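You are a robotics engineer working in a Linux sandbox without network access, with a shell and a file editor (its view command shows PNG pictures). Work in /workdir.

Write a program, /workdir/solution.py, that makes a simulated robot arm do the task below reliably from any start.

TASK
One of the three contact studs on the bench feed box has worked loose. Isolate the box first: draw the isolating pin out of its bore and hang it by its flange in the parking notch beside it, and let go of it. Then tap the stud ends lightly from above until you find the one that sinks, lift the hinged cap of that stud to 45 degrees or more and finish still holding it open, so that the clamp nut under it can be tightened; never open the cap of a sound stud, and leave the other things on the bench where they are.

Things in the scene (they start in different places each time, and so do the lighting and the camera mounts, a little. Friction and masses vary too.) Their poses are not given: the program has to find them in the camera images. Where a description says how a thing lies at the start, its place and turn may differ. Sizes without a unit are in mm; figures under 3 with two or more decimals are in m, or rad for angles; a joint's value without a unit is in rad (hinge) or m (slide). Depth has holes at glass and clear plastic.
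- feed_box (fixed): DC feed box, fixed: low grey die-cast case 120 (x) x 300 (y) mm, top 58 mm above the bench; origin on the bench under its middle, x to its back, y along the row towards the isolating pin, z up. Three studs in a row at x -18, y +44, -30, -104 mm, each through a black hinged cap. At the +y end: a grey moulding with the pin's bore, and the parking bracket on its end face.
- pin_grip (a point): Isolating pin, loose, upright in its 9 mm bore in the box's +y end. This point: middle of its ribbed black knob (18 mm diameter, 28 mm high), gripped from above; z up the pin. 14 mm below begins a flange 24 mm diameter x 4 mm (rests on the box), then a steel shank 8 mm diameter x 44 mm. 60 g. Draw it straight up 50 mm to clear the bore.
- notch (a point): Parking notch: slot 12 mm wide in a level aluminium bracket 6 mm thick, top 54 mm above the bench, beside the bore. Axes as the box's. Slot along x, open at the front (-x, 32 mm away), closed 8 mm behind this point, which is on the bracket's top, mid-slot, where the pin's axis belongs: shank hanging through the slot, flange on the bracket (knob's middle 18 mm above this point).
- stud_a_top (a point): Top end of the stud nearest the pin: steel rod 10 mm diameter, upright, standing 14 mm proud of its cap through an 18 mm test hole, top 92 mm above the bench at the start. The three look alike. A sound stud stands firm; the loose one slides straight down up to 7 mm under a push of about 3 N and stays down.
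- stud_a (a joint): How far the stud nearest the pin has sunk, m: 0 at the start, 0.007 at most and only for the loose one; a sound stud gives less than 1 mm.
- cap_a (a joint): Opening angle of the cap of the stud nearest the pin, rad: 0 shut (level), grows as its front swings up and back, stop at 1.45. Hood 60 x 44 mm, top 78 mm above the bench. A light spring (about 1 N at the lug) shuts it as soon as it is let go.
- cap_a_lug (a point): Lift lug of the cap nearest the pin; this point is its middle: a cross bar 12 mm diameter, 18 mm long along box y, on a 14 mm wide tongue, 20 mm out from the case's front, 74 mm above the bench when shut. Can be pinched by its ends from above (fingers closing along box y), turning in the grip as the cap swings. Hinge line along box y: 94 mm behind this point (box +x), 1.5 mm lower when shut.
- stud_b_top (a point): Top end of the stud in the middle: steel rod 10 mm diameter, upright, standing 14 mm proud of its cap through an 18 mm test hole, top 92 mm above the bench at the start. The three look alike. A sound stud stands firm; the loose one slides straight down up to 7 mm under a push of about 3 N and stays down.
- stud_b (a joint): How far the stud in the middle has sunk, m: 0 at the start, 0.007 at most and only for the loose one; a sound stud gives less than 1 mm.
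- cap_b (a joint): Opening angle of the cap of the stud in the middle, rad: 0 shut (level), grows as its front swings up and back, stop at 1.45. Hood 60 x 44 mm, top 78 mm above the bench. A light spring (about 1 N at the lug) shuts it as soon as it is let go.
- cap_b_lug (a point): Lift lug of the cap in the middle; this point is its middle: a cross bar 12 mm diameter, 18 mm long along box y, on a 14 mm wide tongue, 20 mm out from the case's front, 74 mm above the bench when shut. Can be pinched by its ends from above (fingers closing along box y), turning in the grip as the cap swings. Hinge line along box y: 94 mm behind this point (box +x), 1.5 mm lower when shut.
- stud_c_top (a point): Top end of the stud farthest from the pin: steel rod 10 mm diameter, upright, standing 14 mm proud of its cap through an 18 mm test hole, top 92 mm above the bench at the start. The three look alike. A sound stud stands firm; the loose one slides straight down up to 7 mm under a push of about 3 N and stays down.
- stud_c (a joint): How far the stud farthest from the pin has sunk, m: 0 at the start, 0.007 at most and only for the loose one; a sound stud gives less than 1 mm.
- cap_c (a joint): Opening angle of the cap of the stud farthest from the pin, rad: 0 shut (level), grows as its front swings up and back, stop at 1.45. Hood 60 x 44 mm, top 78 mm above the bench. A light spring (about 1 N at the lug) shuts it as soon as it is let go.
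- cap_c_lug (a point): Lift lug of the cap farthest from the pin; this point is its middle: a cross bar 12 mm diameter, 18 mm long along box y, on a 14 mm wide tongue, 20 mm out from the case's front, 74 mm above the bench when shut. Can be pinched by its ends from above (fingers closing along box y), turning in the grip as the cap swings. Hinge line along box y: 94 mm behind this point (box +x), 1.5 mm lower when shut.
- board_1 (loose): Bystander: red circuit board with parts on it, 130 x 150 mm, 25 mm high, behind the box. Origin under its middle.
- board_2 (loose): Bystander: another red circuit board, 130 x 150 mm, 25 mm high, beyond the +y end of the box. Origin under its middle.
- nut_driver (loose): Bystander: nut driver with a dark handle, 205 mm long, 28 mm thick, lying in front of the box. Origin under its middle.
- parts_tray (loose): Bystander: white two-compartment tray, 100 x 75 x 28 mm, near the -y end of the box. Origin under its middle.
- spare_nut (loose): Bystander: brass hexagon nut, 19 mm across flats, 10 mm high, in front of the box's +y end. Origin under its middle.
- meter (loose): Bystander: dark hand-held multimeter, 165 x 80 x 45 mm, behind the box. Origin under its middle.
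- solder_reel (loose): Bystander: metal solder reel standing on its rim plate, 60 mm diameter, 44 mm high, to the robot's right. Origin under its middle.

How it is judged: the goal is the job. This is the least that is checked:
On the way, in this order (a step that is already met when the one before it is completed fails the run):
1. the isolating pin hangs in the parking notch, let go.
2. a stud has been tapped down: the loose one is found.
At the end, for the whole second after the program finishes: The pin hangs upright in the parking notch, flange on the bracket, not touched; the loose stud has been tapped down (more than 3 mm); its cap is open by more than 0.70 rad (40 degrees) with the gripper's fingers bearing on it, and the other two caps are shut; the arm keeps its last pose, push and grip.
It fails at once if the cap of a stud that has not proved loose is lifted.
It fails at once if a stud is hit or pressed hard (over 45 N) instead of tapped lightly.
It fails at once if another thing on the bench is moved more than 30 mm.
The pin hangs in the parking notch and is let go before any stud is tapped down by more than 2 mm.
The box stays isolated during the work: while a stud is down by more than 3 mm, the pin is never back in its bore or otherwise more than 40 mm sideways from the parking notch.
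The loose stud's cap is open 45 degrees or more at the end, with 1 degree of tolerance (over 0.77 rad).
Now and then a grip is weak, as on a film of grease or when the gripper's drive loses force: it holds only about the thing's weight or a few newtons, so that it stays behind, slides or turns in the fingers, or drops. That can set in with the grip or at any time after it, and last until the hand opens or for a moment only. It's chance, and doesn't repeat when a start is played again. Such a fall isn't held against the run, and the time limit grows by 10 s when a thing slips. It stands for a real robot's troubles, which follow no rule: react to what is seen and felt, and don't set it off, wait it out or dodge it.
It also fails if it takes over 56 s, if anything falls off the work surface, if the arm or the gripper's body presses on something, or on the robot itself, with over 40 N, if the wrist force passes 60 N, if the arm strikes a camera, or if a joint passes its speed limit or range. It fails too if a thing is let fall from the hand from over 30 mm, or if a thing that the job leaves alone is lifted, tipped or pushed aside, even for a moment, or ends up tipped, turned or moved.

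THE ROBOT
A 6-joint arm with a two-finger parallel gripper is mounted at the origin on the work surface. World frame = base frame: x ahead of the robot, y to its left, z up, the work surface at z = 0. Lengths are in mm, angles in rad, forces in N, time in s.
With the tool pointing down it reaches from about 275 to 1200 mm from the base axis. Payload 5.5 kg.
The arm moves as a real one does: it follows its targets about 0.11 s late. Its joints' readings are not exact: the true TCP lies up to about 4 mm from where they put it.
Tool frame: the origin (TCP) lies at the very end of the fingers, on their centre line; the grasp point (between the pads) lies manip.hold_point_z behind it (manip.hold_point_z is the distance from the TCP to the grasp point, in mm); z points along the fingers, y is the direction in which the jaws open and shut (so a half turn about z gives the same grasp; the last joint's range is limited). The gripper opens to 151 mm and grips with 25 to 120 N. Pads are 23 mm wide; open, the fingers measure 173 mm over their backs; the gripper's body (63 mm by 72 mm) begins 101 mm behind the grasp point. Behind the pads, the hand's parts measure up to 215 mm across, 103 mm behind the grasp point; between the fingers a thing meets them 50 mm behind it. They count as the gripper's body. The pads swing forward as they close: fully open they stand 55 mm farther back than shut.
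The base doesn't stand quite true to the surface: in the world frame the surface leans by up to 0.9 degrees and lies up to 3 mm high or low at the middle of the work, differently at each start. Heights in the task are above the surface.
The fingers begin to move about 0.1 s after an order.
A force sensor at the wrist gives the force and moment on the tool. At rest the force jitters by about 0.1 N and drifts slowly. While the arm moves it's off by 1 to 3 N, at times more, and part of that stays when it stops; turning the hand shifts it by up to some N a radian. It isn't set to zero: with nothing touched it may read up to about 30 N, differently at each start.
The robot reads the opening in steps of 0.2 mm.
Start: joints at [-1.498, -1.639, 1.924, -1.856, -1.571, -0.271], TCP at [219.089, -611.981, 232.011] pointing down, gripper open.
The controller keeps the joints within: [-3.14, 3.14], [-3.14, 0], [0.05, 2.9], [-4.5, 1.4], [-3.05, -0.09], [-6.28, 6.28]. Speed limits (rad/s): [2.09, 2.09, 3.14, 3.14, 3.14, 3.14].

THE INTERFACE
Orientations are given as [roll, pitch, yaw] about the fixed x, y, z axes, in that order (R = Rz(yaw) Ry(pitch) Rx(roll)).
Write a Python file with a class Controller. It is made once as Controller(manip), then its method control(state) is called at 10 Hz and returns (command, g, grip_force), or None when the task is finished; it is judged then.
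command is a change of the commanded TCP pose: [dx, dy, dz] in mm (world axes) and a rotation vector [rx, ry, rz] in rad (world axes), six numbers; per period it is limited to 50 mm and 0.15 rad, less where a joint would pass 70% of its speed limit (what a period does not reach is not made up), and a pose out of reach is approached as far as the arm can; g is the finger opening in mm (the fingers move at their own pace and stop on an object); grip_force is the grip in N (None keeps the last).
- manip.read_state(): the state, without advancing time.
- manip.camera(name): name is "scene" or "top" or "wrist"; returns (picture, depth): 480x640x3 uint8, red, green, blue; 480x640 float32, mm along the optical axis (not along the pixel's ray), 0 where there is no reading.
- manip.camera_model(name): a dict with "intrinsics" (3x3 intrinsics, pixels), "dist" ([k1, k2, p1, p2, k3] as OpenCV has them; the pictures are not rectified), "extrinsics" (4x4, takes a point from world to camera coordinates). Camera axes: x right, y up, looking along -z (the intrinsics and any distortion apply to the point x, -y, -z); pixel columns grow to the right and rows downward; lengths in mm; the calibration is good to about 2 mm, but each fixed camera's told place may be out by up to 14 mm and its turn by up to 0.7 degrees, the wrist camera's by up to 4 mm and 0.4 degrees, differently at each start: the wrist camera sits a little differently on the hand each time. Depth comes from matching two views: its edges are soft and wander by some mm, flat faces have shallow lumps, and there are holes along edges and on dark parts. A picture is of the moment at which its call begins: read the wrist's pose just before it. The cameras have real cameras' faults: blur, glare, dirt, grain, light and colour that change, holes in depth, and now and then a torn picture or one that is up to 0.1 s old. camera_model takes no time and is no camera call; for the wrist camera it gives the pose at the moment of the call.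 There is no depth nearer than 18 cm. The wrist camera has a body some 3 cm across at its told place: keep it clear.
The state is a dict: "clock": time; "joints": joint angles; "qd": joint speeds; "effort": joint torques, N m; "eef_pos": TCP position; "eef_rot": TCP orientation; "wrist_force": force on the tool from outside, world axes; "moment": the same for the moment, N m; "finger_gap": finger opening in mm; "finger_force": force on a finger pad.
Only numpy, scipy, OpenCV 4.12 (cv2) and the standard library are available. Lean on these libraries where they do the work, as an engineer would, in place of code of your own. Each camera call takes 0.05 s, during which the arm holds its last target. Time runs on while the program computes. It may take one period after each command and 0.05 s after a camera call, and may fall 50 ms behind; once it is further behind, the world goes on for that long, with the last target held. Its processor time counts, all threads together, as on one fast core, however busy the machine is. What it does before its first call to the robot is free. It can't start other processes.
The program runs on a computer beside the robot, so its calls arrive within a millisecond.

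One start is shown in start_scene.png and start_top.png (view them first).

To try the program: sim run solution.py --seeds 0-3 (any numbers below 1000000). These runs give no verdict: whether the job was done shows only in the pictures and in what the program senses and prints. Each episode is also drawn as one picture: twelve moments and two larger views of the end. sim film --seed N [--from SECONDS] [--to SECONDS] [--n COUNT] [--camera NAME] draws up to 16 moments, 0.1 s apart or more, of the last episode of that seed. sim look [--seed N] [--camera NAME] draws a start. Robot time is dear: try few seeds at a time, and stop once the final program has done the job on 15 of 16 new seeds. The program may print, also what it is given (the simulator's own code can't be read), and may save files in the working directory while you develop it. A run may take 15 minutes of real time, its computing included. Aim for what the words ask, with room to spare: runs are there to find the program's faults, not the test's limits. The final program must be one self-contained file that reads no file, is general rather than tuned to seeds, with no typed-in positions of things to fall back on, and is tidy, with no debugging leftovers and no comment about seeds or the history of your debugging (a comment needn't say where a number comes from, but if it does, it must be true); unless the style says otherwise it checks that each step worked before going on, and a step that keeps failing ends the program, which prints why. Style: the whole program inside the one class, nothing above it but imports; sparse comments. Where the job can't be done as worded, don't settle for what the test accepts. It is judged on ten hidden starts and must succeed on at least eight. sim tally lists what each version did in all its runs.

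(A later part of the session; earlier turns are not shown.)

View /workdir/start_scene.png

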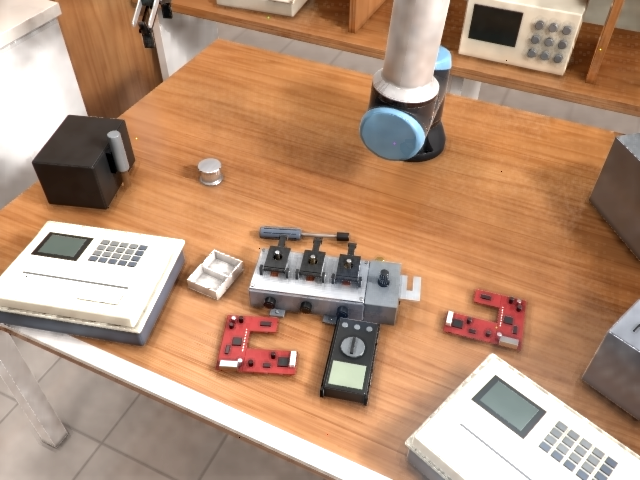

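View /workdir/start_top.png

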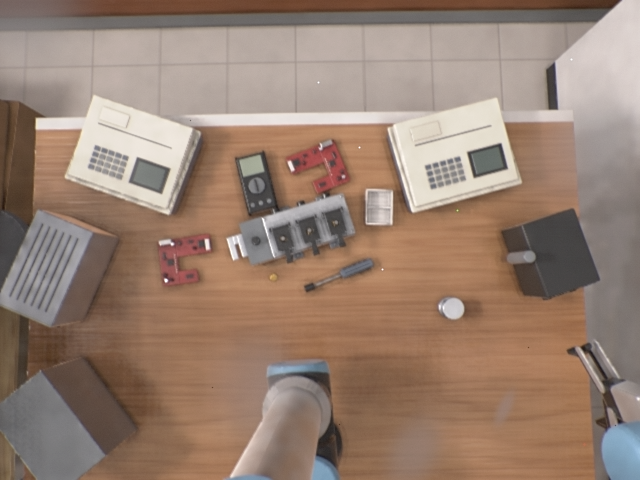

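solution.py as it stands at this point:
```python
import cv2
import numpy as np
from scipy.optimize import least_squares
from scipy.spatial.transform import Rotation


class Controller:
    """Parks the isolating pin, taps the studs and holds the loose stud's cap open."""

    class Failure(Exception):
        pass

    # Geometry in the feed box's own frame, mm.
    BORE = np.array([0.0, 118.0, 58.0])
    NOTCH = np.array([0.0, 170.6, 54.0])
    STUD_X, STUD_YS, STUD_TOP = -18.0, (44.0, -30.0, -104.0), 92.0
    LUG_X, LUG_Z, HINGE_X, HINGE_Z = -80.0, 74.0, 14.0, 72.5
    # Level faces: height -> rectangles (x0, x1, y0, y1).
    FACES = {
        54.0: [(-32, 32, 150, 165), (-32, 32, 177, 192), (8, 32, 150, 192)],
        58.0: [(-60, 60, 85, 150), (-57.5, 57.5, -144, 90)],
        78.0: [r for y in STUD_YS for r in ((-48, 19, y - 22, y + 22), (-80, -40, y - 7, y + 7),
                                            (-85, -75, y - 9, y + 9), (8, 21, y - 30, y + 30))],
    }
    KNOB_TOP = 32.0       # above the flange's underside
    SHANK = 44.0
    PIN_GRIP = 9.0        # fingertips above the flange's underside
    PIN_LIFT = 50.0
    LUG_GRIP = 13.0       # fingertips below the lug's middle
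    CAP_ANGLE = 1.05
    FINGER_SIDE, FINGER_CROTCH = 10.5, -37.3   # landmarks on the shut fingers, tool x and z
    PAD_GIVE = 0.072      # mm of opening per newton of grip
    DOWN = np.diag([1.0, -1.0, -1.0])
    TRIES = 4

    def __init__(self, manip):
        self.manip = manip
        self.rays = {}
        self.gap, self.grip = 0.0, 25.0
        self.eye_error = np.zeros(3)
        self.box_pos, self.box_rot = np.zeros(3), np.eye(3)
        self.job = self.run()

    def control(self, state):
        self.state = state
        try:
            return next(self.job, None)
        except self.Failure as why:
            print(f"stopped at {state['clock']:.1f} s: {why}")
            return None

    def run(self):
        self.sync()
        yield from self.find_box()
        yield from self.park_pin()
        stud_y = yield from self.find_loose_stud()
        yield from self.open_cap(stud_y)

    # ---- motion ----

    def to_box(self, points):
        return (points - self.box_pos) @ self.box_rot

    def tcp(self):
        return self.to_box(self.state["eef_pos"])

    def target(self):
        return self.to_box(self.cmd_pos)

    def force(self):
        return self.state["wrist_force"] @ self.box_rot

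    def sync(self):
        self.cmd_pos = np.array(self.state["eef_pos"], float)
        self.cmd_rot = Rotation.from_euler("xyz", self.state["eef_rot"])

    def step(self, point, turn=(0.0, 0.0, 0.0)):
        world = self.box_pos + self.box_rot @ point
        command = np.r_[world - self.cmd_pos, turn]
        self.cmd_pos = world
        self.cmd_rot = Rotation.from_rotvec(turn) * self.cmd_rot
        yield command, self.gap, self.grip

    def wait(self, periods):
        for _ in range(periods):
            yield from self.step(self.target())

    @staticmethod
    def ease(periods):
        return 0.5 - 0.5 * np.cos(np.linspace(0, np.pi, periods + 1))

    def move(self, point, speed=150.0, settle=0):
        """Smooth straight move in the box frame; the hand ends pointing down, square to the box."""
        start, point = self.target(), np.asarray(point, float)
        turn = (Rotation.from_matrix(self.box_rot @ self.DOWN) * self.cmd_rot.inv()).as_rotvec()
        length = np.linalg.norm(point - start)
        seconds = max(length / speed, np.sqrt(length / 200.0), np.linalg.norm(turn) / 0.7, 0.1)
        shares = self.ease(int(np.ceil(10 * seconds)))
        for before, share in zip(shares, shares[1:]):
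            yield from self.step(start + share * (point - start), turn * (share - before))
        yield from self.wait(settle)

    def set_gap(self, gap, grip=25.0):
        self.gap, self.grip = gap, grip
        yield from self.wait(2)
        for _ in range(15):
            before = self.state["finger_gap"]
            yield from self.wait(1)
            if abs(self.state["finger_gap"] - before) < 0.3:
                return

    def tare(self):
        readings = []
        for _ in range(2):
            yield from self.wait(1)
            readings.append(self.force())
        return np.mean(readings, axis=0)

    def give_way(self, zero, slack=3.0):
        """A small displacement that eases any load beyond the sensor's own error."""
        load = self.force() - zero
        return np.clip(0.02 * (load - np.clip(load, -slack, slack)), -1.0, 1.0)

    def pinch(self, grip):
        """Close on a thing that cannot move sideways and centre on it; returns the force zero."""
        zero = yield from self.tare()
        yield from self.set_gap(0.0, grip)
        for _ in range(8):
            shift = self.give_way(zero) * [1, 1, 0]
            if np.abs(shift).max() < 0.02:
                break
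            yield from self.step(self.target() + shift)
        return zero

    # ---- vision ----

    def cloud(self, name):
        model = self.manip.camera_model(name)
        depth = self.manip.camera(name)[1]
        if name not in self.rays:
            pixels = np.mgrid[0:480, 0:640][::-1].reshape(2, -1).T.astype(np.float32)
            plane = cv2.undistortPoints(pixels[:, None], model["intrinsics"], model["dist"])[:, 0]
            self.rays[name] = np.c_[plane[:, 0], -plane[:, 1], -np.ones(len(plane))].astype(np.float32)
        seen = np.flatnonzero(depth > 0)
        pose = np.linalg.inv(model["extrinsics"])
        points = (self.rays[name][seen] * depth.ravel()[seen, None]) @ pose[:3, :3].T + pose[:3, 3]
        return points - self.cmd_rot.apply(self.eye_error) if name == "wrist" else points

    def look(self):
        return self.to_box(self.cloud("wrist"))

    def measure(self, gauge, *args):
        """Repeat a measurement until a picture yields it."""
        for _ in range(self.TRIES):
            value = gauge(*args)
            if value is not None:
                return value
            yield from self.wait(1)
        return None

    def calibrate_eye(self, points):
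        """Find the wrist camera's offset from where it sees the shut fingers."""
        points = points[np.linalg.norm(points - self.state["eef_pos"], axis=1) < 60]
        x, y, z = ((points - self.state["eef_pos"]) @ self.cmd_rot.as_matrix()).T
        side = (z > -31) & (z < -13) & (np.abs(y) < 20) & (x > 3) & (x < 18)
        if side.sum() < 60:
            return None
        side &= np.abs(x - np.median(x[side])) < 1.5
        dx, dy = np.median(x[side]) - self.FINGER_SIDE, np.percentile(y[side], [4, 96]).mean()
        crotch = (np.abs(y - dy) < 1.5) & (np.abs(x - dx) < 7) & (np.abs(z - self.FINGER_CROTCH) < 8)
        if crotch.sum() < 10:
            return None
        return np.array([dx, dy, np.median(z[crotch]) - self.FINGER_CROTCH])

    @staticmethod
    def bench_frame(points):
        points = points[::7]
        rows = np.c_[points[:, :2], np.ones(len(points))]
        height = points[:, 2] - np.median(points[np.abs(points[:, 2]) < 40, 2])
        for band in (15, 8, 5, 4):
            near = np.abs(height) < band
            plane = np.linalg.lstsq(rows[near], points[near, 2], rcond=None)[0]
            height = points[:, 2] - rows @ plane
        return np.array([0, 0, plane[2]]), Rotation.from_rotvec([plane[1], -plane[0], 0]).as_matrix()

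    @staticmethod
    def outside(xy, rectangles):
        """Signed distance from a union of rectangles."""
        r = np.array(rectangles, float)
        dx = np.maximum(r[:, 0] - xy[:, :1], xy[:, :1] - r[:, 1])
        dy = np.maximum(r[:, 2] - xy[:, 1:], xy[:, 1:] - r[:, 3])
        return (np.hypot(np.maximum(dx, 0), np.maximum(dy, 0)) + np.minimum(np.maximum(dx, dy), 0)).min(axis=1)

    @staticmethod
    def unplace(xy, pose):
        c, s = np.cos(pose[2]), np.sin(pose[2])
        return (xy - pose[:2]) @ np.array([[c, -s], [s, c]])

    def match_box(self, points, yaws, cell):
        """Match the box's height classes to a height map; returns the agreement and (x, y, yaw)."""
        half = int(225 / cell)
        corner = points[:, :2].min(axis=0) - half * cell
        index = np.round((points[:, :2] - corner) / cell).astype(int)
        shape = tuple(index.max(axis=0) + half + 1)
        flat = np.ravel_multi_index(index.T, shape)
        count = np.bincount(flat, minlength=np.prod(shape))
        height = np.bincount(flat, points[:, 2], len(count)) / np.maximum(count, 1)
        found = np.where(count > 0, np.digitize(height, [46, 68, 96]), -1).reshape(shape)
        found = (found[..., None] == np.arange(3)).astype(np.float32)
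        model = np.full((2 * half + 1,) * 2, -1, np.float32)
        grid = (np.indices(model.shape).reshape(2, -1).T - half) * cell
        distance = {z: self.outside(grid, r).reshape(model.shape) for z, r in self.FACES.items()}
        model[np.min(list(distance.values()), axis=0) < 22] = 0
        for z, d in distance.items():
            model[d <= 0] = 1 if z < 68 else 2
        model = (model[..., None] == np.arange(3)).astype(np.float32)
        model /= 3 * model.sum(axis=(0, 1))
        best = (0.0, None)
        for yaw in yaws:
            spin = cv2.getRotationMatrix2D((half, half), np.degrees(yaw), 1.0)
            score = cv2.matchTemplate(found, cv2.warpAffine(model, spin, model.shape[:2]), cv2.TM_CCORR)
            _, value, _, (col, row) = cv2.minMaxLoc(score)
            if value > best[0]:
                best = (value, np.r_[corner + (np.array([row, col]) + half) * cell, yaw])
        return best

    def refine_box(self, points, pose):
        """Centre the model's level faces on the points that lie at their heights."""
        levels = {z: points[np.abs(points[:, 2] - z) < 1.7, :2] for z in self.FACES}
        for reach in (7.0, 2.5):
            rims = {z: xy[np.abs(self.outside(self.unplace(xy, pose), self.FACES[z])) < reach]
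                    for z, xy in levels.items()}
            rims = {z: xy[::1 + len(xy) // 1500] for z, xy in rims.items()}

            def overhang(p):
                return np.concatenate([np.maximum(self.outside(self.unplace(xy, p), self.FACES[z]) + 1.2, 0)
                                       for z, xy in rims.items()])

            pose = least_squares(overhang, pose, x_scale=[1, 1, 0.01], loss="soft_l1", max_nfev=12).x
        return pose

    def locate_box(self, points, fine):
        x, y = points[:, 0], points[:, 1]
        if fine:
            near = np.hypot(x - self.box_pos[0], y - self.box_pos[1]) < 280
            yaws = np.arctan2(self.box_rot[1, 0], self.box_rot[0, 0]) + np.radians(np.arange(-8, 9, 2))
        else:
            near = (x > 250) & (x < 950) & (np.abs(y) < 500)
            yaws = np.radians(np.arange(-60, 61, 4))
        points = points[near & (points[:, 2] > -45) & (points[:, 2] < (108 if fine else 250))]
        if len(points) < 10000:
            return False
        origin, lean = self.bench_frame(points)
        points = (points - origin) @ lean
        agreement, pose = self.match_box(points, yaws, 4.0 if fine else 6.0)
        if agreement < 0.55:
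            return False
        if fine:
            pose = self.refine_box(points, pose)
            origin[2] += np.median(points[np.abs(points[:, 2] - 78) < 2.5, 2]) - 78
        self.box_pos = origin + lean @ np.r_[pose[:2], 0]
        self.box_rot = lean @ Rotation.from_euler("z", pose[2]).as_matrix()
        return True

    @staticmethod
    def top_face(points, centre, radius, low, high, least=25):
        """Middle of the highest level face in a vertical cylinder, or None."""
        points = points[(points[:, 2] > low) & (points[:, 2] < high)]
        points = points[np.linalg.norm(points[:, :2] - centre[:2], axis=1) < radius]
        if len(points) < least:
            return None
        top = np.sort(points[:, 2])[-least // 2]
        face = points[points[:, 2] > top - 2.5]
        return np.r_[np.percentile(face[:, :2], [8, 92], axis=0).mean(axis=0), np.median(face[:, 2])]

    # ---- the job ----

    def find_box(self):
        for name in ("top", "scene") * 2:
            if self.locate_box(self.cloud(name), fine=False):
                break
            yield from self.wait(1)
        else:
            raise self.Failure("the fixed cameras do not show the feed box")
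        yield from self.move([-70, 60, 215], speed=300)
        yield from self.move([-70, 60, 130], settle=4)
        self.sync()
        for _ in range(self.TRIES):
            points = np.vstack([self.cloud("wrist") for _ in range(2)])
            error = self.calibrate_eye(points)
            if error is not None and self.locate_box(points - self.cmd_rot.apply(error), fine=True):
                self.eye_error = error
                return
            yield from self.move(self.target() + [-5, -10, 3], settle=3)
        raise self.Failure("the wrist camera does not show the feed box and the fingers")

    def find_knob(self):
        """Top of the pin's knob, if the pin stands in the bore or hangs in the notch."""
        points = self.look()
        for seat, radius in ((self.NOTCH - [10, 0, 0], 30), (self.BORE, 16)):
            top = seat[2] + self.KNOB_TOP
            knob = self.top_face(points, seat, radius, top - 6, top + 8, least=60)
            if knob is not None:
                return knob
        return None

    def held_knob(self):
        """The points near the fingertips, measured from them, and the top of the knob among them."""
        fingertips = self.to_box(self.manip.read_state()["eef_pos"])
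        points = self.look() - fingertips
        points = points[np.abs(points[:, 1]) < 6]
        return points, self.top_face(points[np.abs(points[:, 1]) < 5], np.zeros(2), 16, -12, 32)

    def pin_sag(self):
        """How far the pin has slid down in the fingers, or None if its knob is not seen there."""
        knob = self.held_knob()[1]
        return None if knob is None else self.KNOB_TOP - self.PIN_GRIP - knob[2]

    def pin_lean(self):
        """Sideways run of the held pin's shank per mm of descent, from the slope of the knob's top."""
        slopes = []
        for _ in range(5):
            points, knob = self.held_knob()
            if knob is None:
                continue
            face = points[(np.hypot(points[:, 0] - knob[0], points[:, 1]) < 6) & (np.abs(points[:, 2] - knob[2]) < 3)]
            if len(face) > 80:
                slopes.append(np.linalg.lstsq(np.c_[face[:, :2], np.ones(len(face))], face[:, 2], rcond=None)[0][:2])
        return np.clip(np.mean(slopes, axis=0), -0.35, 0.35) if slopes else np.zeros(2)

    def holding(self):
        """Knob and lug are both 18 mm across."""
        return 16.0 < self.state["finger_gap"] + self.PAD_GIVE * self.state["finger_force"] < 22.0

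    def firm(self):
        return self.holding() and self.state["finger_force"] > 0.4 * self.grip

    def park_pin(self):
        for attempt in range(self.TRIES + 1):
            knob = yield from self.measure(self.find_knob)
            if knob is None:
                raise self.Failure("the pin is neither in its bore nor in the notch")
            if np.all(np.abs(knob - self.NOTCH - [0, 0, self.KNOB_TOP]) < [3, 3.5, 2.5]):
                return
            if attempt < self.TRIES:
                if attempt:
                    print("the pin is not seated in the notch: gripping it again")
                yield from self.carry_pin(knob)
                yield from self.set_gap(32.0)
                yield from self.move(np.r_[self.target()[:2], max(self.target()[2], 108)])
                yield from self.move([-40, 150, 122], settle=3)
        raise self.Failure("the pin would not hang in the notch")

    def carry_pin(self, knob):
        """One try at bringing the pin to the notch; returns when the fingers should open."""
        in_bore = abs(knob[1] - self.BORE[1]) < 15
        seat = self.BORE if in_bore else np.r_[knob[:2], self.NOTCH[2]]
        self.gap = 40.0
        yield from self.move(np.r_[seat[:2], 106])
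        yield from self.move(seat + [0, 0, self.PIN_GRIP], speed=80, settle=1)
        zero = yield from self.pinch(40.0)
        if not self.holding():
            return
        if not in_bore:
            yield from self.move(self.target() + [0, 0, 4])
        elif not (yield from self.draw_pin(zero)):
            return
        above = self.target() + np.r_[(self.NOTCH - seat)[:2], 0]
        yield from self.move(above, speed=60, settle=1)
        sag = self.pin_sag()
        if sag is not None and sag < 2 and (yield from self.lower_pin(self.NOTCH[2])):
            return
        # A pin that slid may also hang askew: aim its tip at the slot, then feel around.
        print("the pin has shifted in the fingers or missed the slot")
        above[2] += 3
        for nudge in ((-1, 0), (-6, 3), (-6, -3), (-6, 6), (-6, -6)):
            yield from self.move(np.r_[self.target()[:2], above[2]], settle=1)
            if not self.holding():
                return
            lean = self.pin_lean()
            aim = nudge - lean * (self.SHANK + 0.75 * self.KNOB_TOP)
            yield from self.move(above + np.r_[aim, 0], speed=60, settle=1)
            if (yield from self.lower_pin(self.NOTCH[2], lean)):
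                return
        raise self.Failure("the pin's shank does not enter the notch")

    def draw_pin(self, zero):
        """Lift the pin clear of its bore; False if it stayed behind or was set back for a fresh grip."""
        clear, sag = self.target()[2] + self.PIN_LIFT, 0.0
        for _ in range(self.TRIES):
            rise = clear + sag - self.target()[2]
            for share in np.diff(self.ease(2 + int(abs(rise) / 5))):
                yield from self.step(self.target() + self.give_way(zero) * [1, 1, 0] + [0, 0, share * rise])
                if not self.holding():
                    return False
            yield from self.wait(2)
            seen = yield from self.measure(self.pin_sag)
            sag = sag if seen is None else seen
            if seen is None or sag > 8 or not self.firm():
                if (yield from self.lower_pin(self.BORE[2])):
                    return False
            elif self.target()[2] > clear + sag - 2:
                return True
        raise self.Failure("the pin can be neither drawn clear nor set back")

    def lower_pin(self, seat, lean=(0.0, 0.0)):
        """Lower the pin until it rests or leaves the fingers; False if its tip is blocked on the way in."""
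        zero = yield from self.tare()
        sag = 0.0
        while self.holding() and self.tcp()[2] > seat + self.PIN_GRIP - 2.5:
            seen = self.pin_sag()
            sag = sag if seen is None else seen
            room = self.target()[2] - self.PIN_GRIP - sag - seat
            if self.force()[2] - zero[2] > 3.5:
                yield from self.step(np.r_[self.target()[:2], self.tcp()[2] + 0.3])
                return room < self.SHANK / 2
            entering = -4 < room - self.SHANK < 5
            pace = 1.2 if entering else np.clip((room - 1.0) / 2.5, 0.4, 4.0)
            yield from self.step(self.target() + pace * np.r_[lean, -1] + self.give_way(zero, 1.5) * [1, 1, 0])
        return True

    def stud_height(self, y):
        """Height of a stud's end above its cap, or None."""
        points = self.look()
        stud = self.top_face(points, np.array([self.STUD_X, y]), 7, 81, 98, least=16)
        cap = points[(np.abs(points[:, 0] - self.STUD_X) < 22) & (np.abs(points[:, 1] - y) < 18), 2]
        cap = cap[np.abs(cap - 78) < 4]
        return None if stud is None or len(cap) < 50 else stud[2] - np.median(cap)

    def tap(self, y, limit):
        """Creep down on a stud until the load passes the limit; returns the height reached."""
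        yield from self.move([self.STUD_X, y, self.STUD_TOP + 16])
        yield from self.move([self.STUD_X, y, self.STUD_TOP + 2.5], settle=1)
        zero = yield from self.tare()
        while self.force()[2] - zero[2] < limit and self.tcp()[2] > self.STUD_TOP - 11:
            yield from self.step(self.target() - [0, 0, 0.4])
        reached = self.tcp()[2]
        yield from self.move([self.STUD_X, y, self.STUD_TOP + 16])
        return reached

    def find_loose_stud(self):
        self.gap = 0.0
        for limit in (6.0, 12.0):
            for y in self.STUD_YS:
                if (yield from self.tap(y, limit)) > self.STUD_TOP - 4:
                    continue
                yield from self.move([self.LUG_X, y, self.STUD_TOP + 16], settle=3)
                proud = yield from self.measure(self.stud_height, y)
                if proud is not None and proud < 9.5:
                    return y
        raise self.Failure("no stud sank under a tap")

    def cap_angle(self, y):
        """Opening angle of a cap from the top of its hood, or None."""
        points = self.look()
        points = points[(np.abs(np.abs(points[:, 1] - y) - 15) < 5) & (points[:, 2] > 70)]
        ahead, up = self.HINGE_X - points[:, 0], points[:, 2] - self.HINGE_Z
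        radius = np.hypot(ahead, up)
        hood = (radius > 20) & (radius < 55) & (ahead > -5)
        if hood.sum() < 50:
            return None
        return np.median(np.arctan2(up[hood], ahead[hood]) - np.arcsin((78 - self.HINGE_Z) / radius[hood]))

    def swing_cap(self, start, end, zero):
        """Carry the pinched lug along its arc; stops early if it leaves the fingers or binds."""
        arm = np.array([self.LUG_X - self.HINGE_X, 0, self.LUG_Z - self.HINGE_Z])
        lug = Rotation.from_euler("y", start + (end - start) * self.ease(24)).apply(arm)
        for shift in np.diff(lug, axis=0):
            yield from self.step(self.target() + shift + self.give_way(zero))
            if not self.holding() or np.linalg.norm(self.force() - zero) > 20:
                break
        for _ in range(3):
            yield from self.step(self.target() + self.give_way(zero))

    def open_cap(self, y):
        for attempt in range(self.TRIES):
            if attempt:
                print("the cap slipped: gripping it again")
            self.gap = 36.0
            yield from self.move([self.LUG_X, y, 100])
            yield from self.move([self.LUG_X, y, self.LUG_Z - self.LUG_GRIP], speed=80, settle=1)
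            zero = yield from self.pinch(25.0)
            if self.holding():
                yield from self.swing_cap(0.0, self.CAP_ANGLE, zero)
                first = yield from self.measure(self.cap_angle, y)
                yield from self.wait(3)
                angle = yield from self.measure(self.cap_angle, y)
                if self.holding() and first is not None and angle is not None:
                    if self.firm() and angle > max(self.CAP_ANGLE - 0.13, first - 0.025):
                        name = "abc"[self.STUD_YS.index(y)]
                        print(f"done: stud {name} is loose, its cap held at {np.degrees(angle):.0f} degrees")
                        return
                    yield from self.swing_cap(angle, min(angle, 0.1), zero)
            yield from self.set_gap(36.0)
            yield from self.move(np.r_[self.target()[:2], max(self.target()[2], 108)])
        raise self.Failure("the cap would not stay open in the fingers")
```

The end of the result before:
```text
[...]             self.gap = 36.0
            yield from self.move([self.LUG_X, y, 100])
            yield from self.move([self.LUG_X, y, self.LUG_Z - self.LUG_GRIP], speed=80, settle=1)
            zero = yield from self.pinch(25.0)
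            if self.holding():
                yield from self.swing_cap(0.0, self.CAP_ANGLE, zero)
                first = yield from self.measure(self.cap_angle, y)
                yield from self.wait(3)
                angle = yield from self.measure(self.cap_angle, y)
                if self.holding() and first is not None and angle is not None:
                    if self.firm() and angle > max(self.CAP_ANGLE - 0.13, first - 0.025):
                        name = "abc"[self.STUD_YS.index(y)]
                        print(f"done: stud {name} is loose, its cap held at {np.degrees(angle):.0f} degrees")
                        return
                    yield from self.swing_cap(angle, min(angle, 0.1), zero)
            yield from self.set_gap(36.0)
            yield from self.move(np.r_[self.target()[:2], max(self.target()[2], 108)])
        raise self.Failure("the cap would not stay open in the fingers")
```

```bash
cd /workdir; python3 - <<'E'
s=open('solution.py').read()
def rep(a,b):
    global s
    assert s.count(a)==1,a
    s=s.replace(a,b)
rep("""        while self.holding() and self.tcp()[2] > seat + self.PIN_GRIP - 2.5:
""","""        while self.tcp()[2] > seat + self.PIN_GRIP - 2.5:
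            if not self.holding():
                yield from self.step(np.r_[self.target()[:2], self.tcp()[2] + 4])
                break
""")
rep("""            entering = -4 < room - self.SHANK < 5
            pace = 1.2 if entering else np.clip((room - 1.0) / 2.5, 0.4, 4.0)
""","""            # Slow where the tip enters, and where empty fingers would land on a dropped pin's knob.
            wary = -4 < room - self.SHANK < 5 or 0 < self.target()[2] - seat - self.KNOB_TOP < 8
            pace = np.clip((room - 1.0) / 2.5, 0.4, 1.3 if wary else 4.0)
""")
open('solution.py','w').write(s)
E
sim run solution.py --seeds 100-107
```

```text
seed 100: ran (29.13 s, 0.13 s of it while the program computed)
  peaks (forces smoothed over 0.04 s; joint_speed as a share of its limit): {'wrist_N': 15.95, 'joint_speed': 0.5}
  printed:
    done: stud b is loose, its cap held at 58 degrees
seed 101: ran (29.65 s, 0.15 s of it while the program computed)
  peaks (forces smoothed over 0.04 s; joint_speed as a share of its limit): {'wrist_N': 16.0, 'joint_speed': 0.45}
  printed:
    done: stud b is loose, its cap held at 57 degrees
seed 102: ran (28.97 s, 0.12 s of it while the program computed)
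  peaks (forces smoothed over 0.04 s; joint_speed as a share of its limit): {'wrist_N': 13.27, 'joint_speed': 0.53}
  printed:
    done: stud b is loose, its cap held at 57 degrees
seed 103: ran (25.87 s, 0.17 s of it while the program computed)
  peaks (forces smoothed over 0.04 s; joint_speed as a share of its limit): {'wrist_N': 15.68, 'joint_speed': 0.44}
  printed:
    done: stud a is loose, its cap held at 58 degrees
seed 104: ran (25.94 s, 0.14 s of it while the program computed)
  peaks (forces smoothed over 0.04 s; joint_speed as a share of its limit): {'wrist_N': 14.1, 'joint_speed': 0.51}
  printed:
    done: stud a is loose, its cap held at 58 degrees
seed 105: ran (31.9 s, 0.2 s of it while the program computed)
  peaks (forces smoothed over 0.04 s; joint_speed as a share of its limit): {'wrist_N': 15.7, 'joint_speed': 0.49}
  printed:
    done: stud c is loose, its cap held at 56 degrees
seed 106: ran (41.11 s, 0.16 s of it while the program computed)
  peaks (forces smoothed over 0.04 s; joint_speed as a share of its limit): {'wrist_N': 14.51, 'joint_speed': 0.45}
  printed:
    the pin is not seated in the notch: gripping it again
    done: stud c is loose, its cap held at 58 degrees
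seed 107: ran (29.05 s, 0.1 s of it while the program computed)
  peaks (forces smoothed over 0.04 s; joint_speed as a share of its limit): {'wrist_N': 15.68, 'joint_speed': 0.53}
  printed:
    done: stud b is loose, its cap held at 58 degrees
seed 100 drawn, picture: /workdir/pics/film_32_100.png
seed 101 drawn, picture: /workdir/pics/film_32_101.png
seed 102 drawn, picture: /workdir/pics/film_32_102.png
seed 103 drawn, picture: /workdir/pics/film_32_103.png
seed 104 drawn, picture: /workdir/pics/film_32_104.png
seed 105 drawn, picture: /workdir/pics/film_32_105.png
seed 106 drawn, picture: /workdir/pics/film_32_106.png
seed 107 drawn, picture: /workdir/pics/film_32_107.png
8 run
```

```bash
cd /workdir; sim run solution.py --seeds 108-115; python3 - <<'E'
import cv2,glob,numpy as np
ims=[]
for s in range(100,116):
    im=cv2.imread(glob.glob(f'pics/film_*_{s}.png')[0])[675:,:600]
    im=cv2.resize(im,(480,360),interpolation=cv2.INTER_AREA); cv2.putText(im,str(s),(400,25),0,.8,(0,255,255),2); ims.append(im)
cv2.imwrite('m.png',np.vstack([np.hstack(ims[i:i+4]) for i in range(0,16,4)]))
E
sim film --seed 106 --from 5.5 --to 23 --n 16 --camera wrist; sim tally
```

View /workdir/m.png

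```text
seed 108: ran (28.67 s, 0.07 s of it while the program computed)
  peaks (forces smoothed over 0.04 s; joint_speed as a share of its limit): {'wrist_N': 14.01, 'joint_speed': 0.48}
  printed:
    done: stud b is loose, its cap held at 58 degrees
seed 109: ran (25.78 s, 0.18 s of it while the program computed)
  peaks (forces smoothed over 0.04 s; joint_speed as a share of its limit): {'wrist_N': 9.87, 'joint_speed': 0.5}
  printed:
    done: stud a is loose, its cap held at 58 degrees
seed 110: ran (32.44 s, 0.14 s of it while the program computed)
  peaks (forces smoothed over 0.04 s; joint_speed as a share of its limit): {'wrist_N': 13.67, 'joint_speed': 0.62}
  printed:
    done: stud c is loose, its cap held at 57 degrees
seed 111: ran (32.02 s, 0.12 s of it while the program computed)
  peaks (forces smoothed over 0.04 s; joint_speed as a share of its limit): {'wrist_N': 16.66, 'joint_speed': 0.43}
  printed:
    done: stud c is loose, its cap held at 58 degrees
seed 112: ran (26.23 s, 0.13 s of it while the program computed)
  peaks (forces smoothed over 0.04 s; joint_speed as a share of its limit): {'wrist_N': 13.83, 'joint_speed': 0.52}
  printed:
    done: stud a is loose, its cap held at 58 degrees
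seed 113: ran (32.0 s, 0.1 s of it while the program computed)
  peaks (forces smoothed over 0.04 s; joint_speed as a share of its limit): {'wrist_N': 14.94, 'joint_speed': 0.44}
  printed:
    done: stud c is loose, its cap held at 56 degrees
seed 114: ran (25.83 s, 0.23 s of it while the program computed)
  peaks (forces smoothed over 0.04 s; joint_speed as a share of its limit): {'wrist_N': 14.32, 'joint_speed': 0.46}
  printed:
    done: stud a is loose, its cap held at 58 degrees
seed 115: ran (29.87 s, 0.17 s of it while the program computed)
  peaks (forces smoothed over 0.04 s; joint_speed as a share of its limit): {'wrist_N': 14.02, 'joint_speed': 0.48}
  printed:
    done: stud b is loose, its cap held at 58 degrees
seed 108 drawn, picture: /workdir/pics/film_40_108.png
seed 109 drawn, picture: /workdir/pics/film_40_109.png
seed 110 drawn, picture: /workdir/pics/film_40_110.png
seed 111 drawn, picture: /workdir/pics/film_40_111.png
seed 112 drawn, picture: /workdir/pics/film_40_112.png
seed 113 drawn, picture: /workdir/pics/film_40_113.png
seed 114 drawn, picture: /workdir/pics/film_40_114.png
seed 115 drawn, picture: /workdir/pics/film_40_115.png
8 run
picture: /workdir/pics/part_1_106.png
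versions 1-1: 1 runs
version 2, probe.py: 2 runs, on seeds 1-2; peak wrist force 2 N, highest fall 0 mm, largest shift of a thing to be left alone 0 mm
version 3, dev.py: 1 runs, on seeds 1; peak wrist force 10 N, highest fall 0 mm, largest shift of a thing to be left alone 0 mm
version 4, dev.py: 7 runs, on seeds 1-7; peak wrist force 26 N, highest fall 0 mm, largest shift of a thing to be left alone 0 mm
version 5, dev.py: 6 runs, on seeds 8-13; peak wrist force 16 N, highest fall 0 mm, largest shift of a thing to be left alone 0 mm
version 6, inj20.py: 1 runs, on seeds 20; peak wrist force 11 N, highest fall 9 mm, largest shift of a thing to be left alone 0 mm
version 7, inj21.py: 1 runs, on seeds 21; peak wrist force 13 N, highest fall 1 mm, largest shift of a thing to be left alone 0 mm
version 8, inj22.py: 1 runs, on seeds 22; peak wrist force 15 N, highest fall 3 mm, largest shift of a thing to be left alone 0 mm
version 9, inj23.py: 1 runs, on seeds 23; peak wrist force 15 N, highest fall 14 mm, largest shift of a thing to be left alone 0 mm
version 10, inj21.py: 1 runs, on seeds 21; peak wrist force 13 N, highest fall 1 mm, largest shift of a thing to be left alone 0 mm
version 11, inj24.py: 1 runs, on seeds 24; peak wrist force 15 N, highest fall 0 mm, largest shift of a thing to be left alone 0 mm
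version 12, inj25.py: 1 runs, on seeds 25; peak wrist force 14 N, highest fall 0 mm, largest shift of a thing to be left alone 0 mm
version 13, solution.py as it stands: 16 runs, on seeds 100-115; peak wrist force 17 N, highest fall 0 mm, largest shift of a thing to be left alone 0 mm
```

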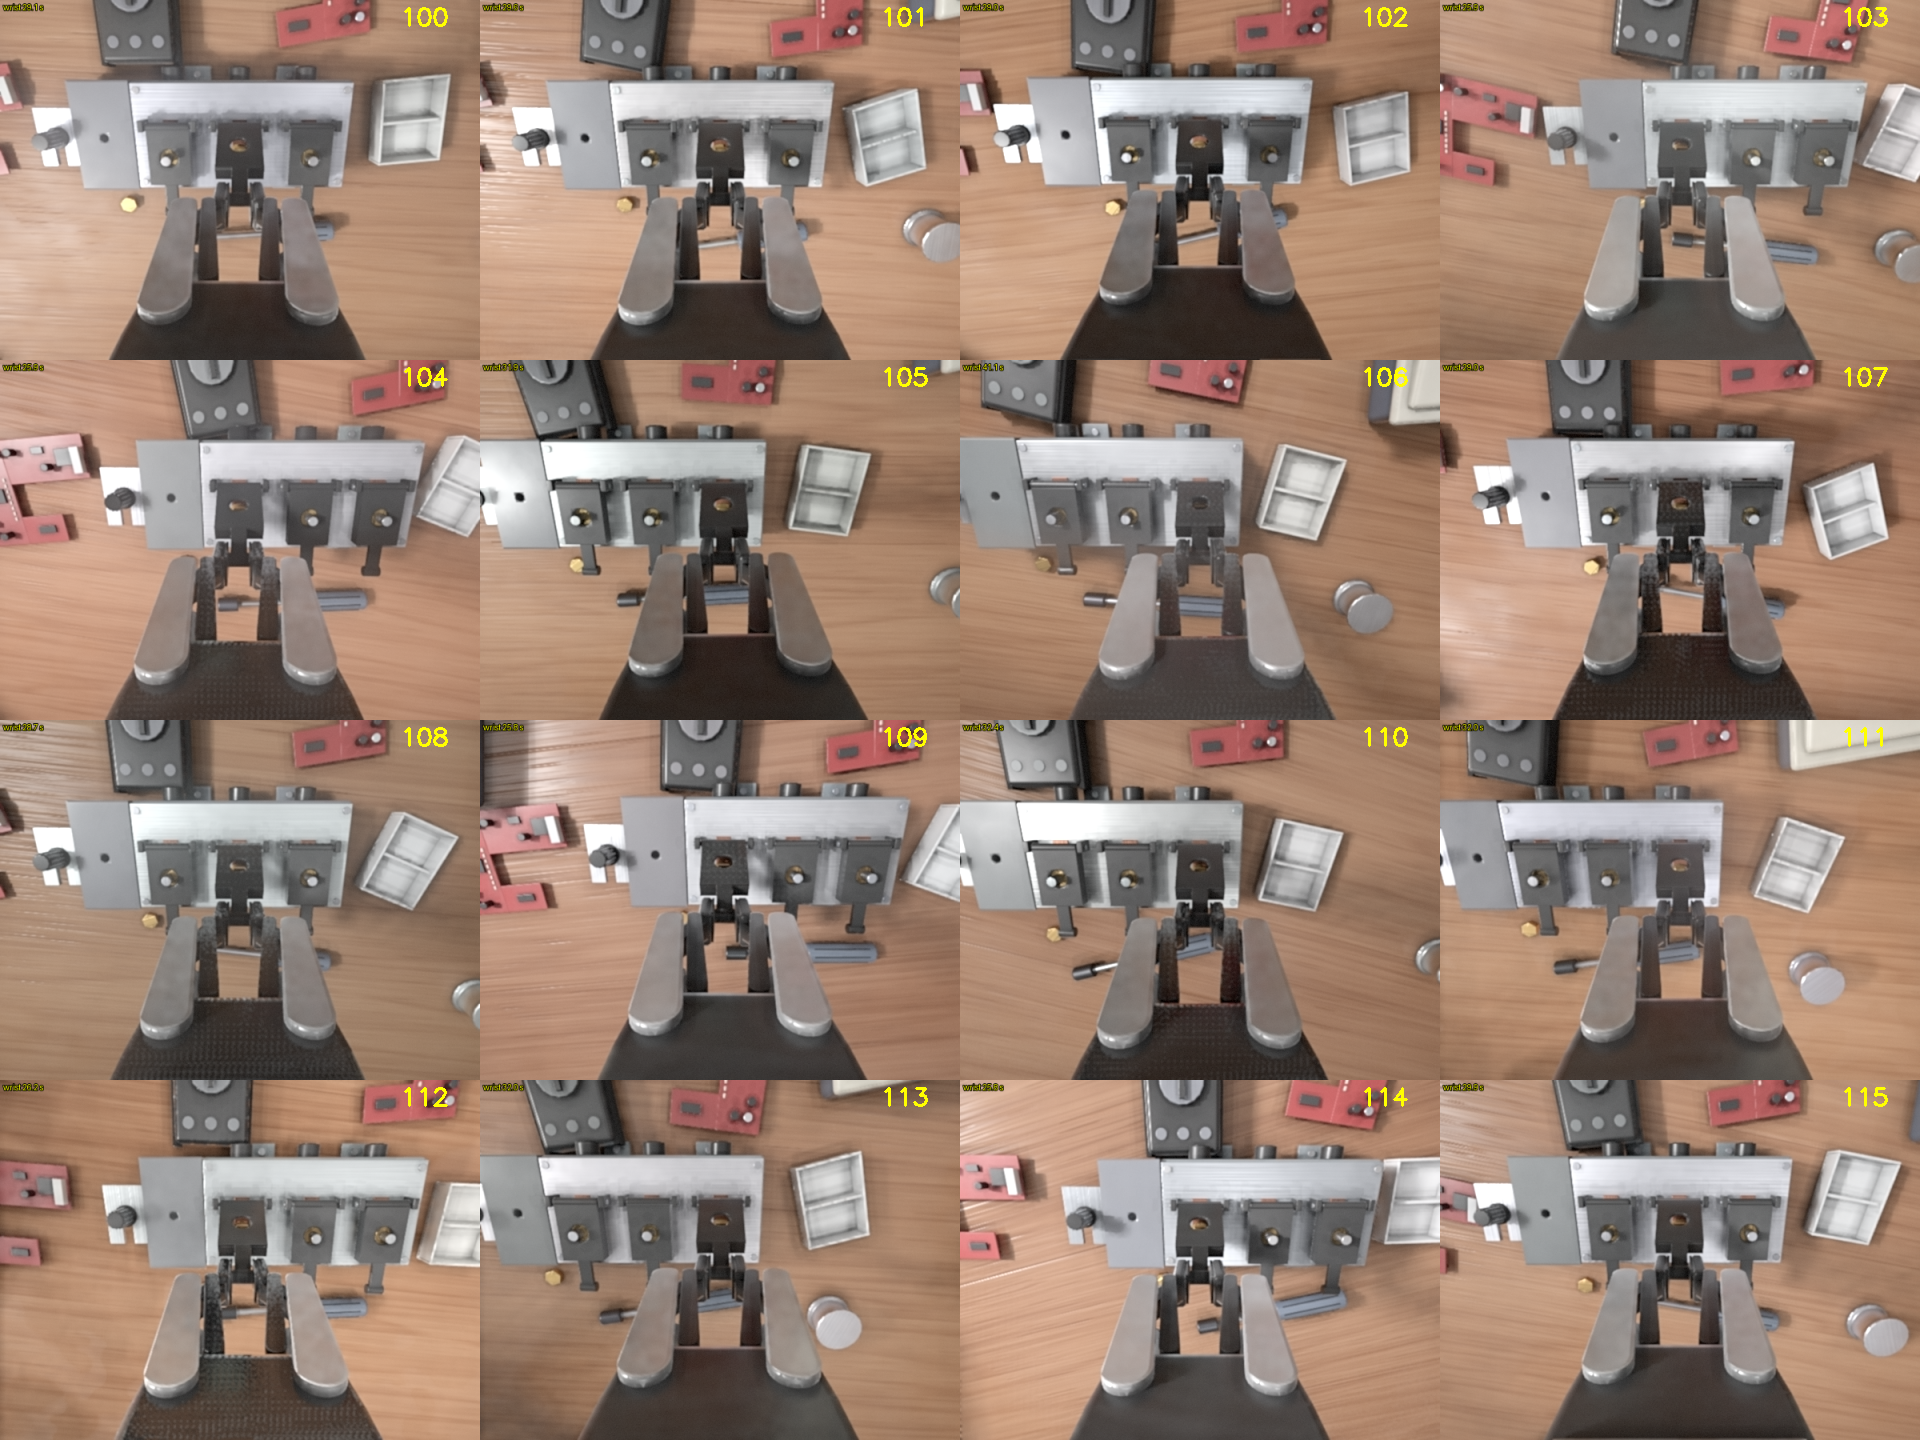

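```bash
cd /workdir; python3 - <<'E'
import cv2,glob,numpy as np
ims=[]
for s in (105,106,110,111,113):
    f=cv2.imread(glob.glob(f'pics/film_*_{s}.png')[0])
    a=cv2.resize(f[675+130:675+330,600+130:600+400],(380,281),interpolation=cv2.INTER_CUBIC)
    b=cv2.resize(f[450+70:450+170,900+100:900+260],(380,238),interpolation=cv2.INTER_CUBIC)
    ims.append(np.vstack([a,b]))
cv2.imwrite('m.png',np.hstack(ims))
E
rm -rf inj*.py dev.py probe.py a.py d __pycache__
```

View /workdir/m.png

View /workdir/pics/part_1_106.png

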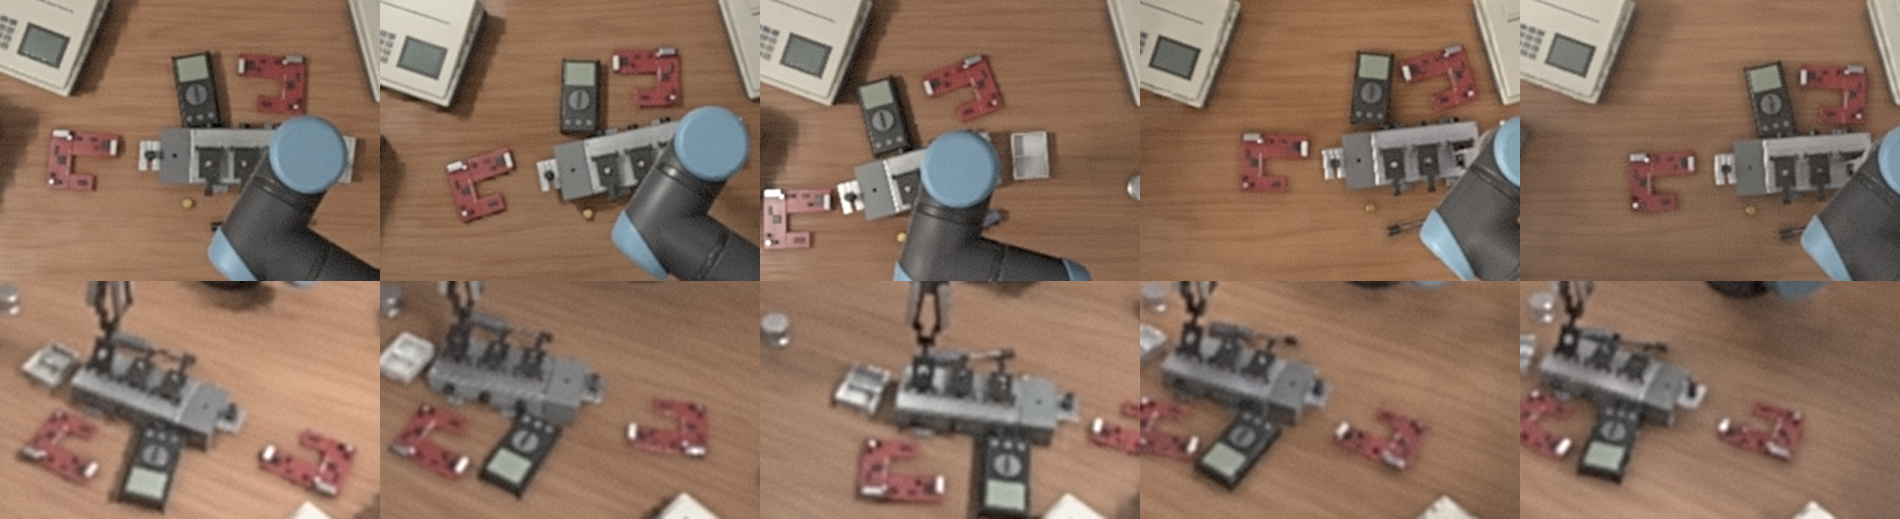

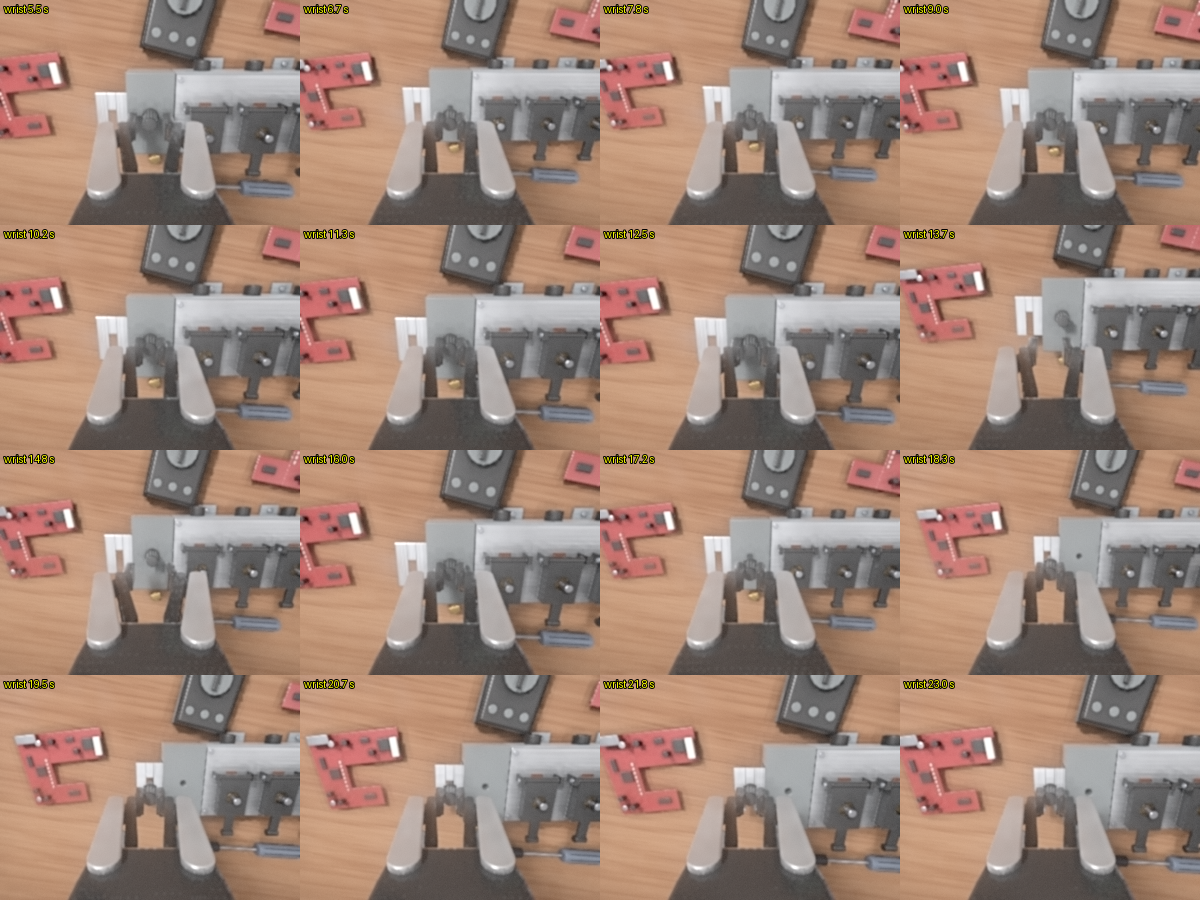

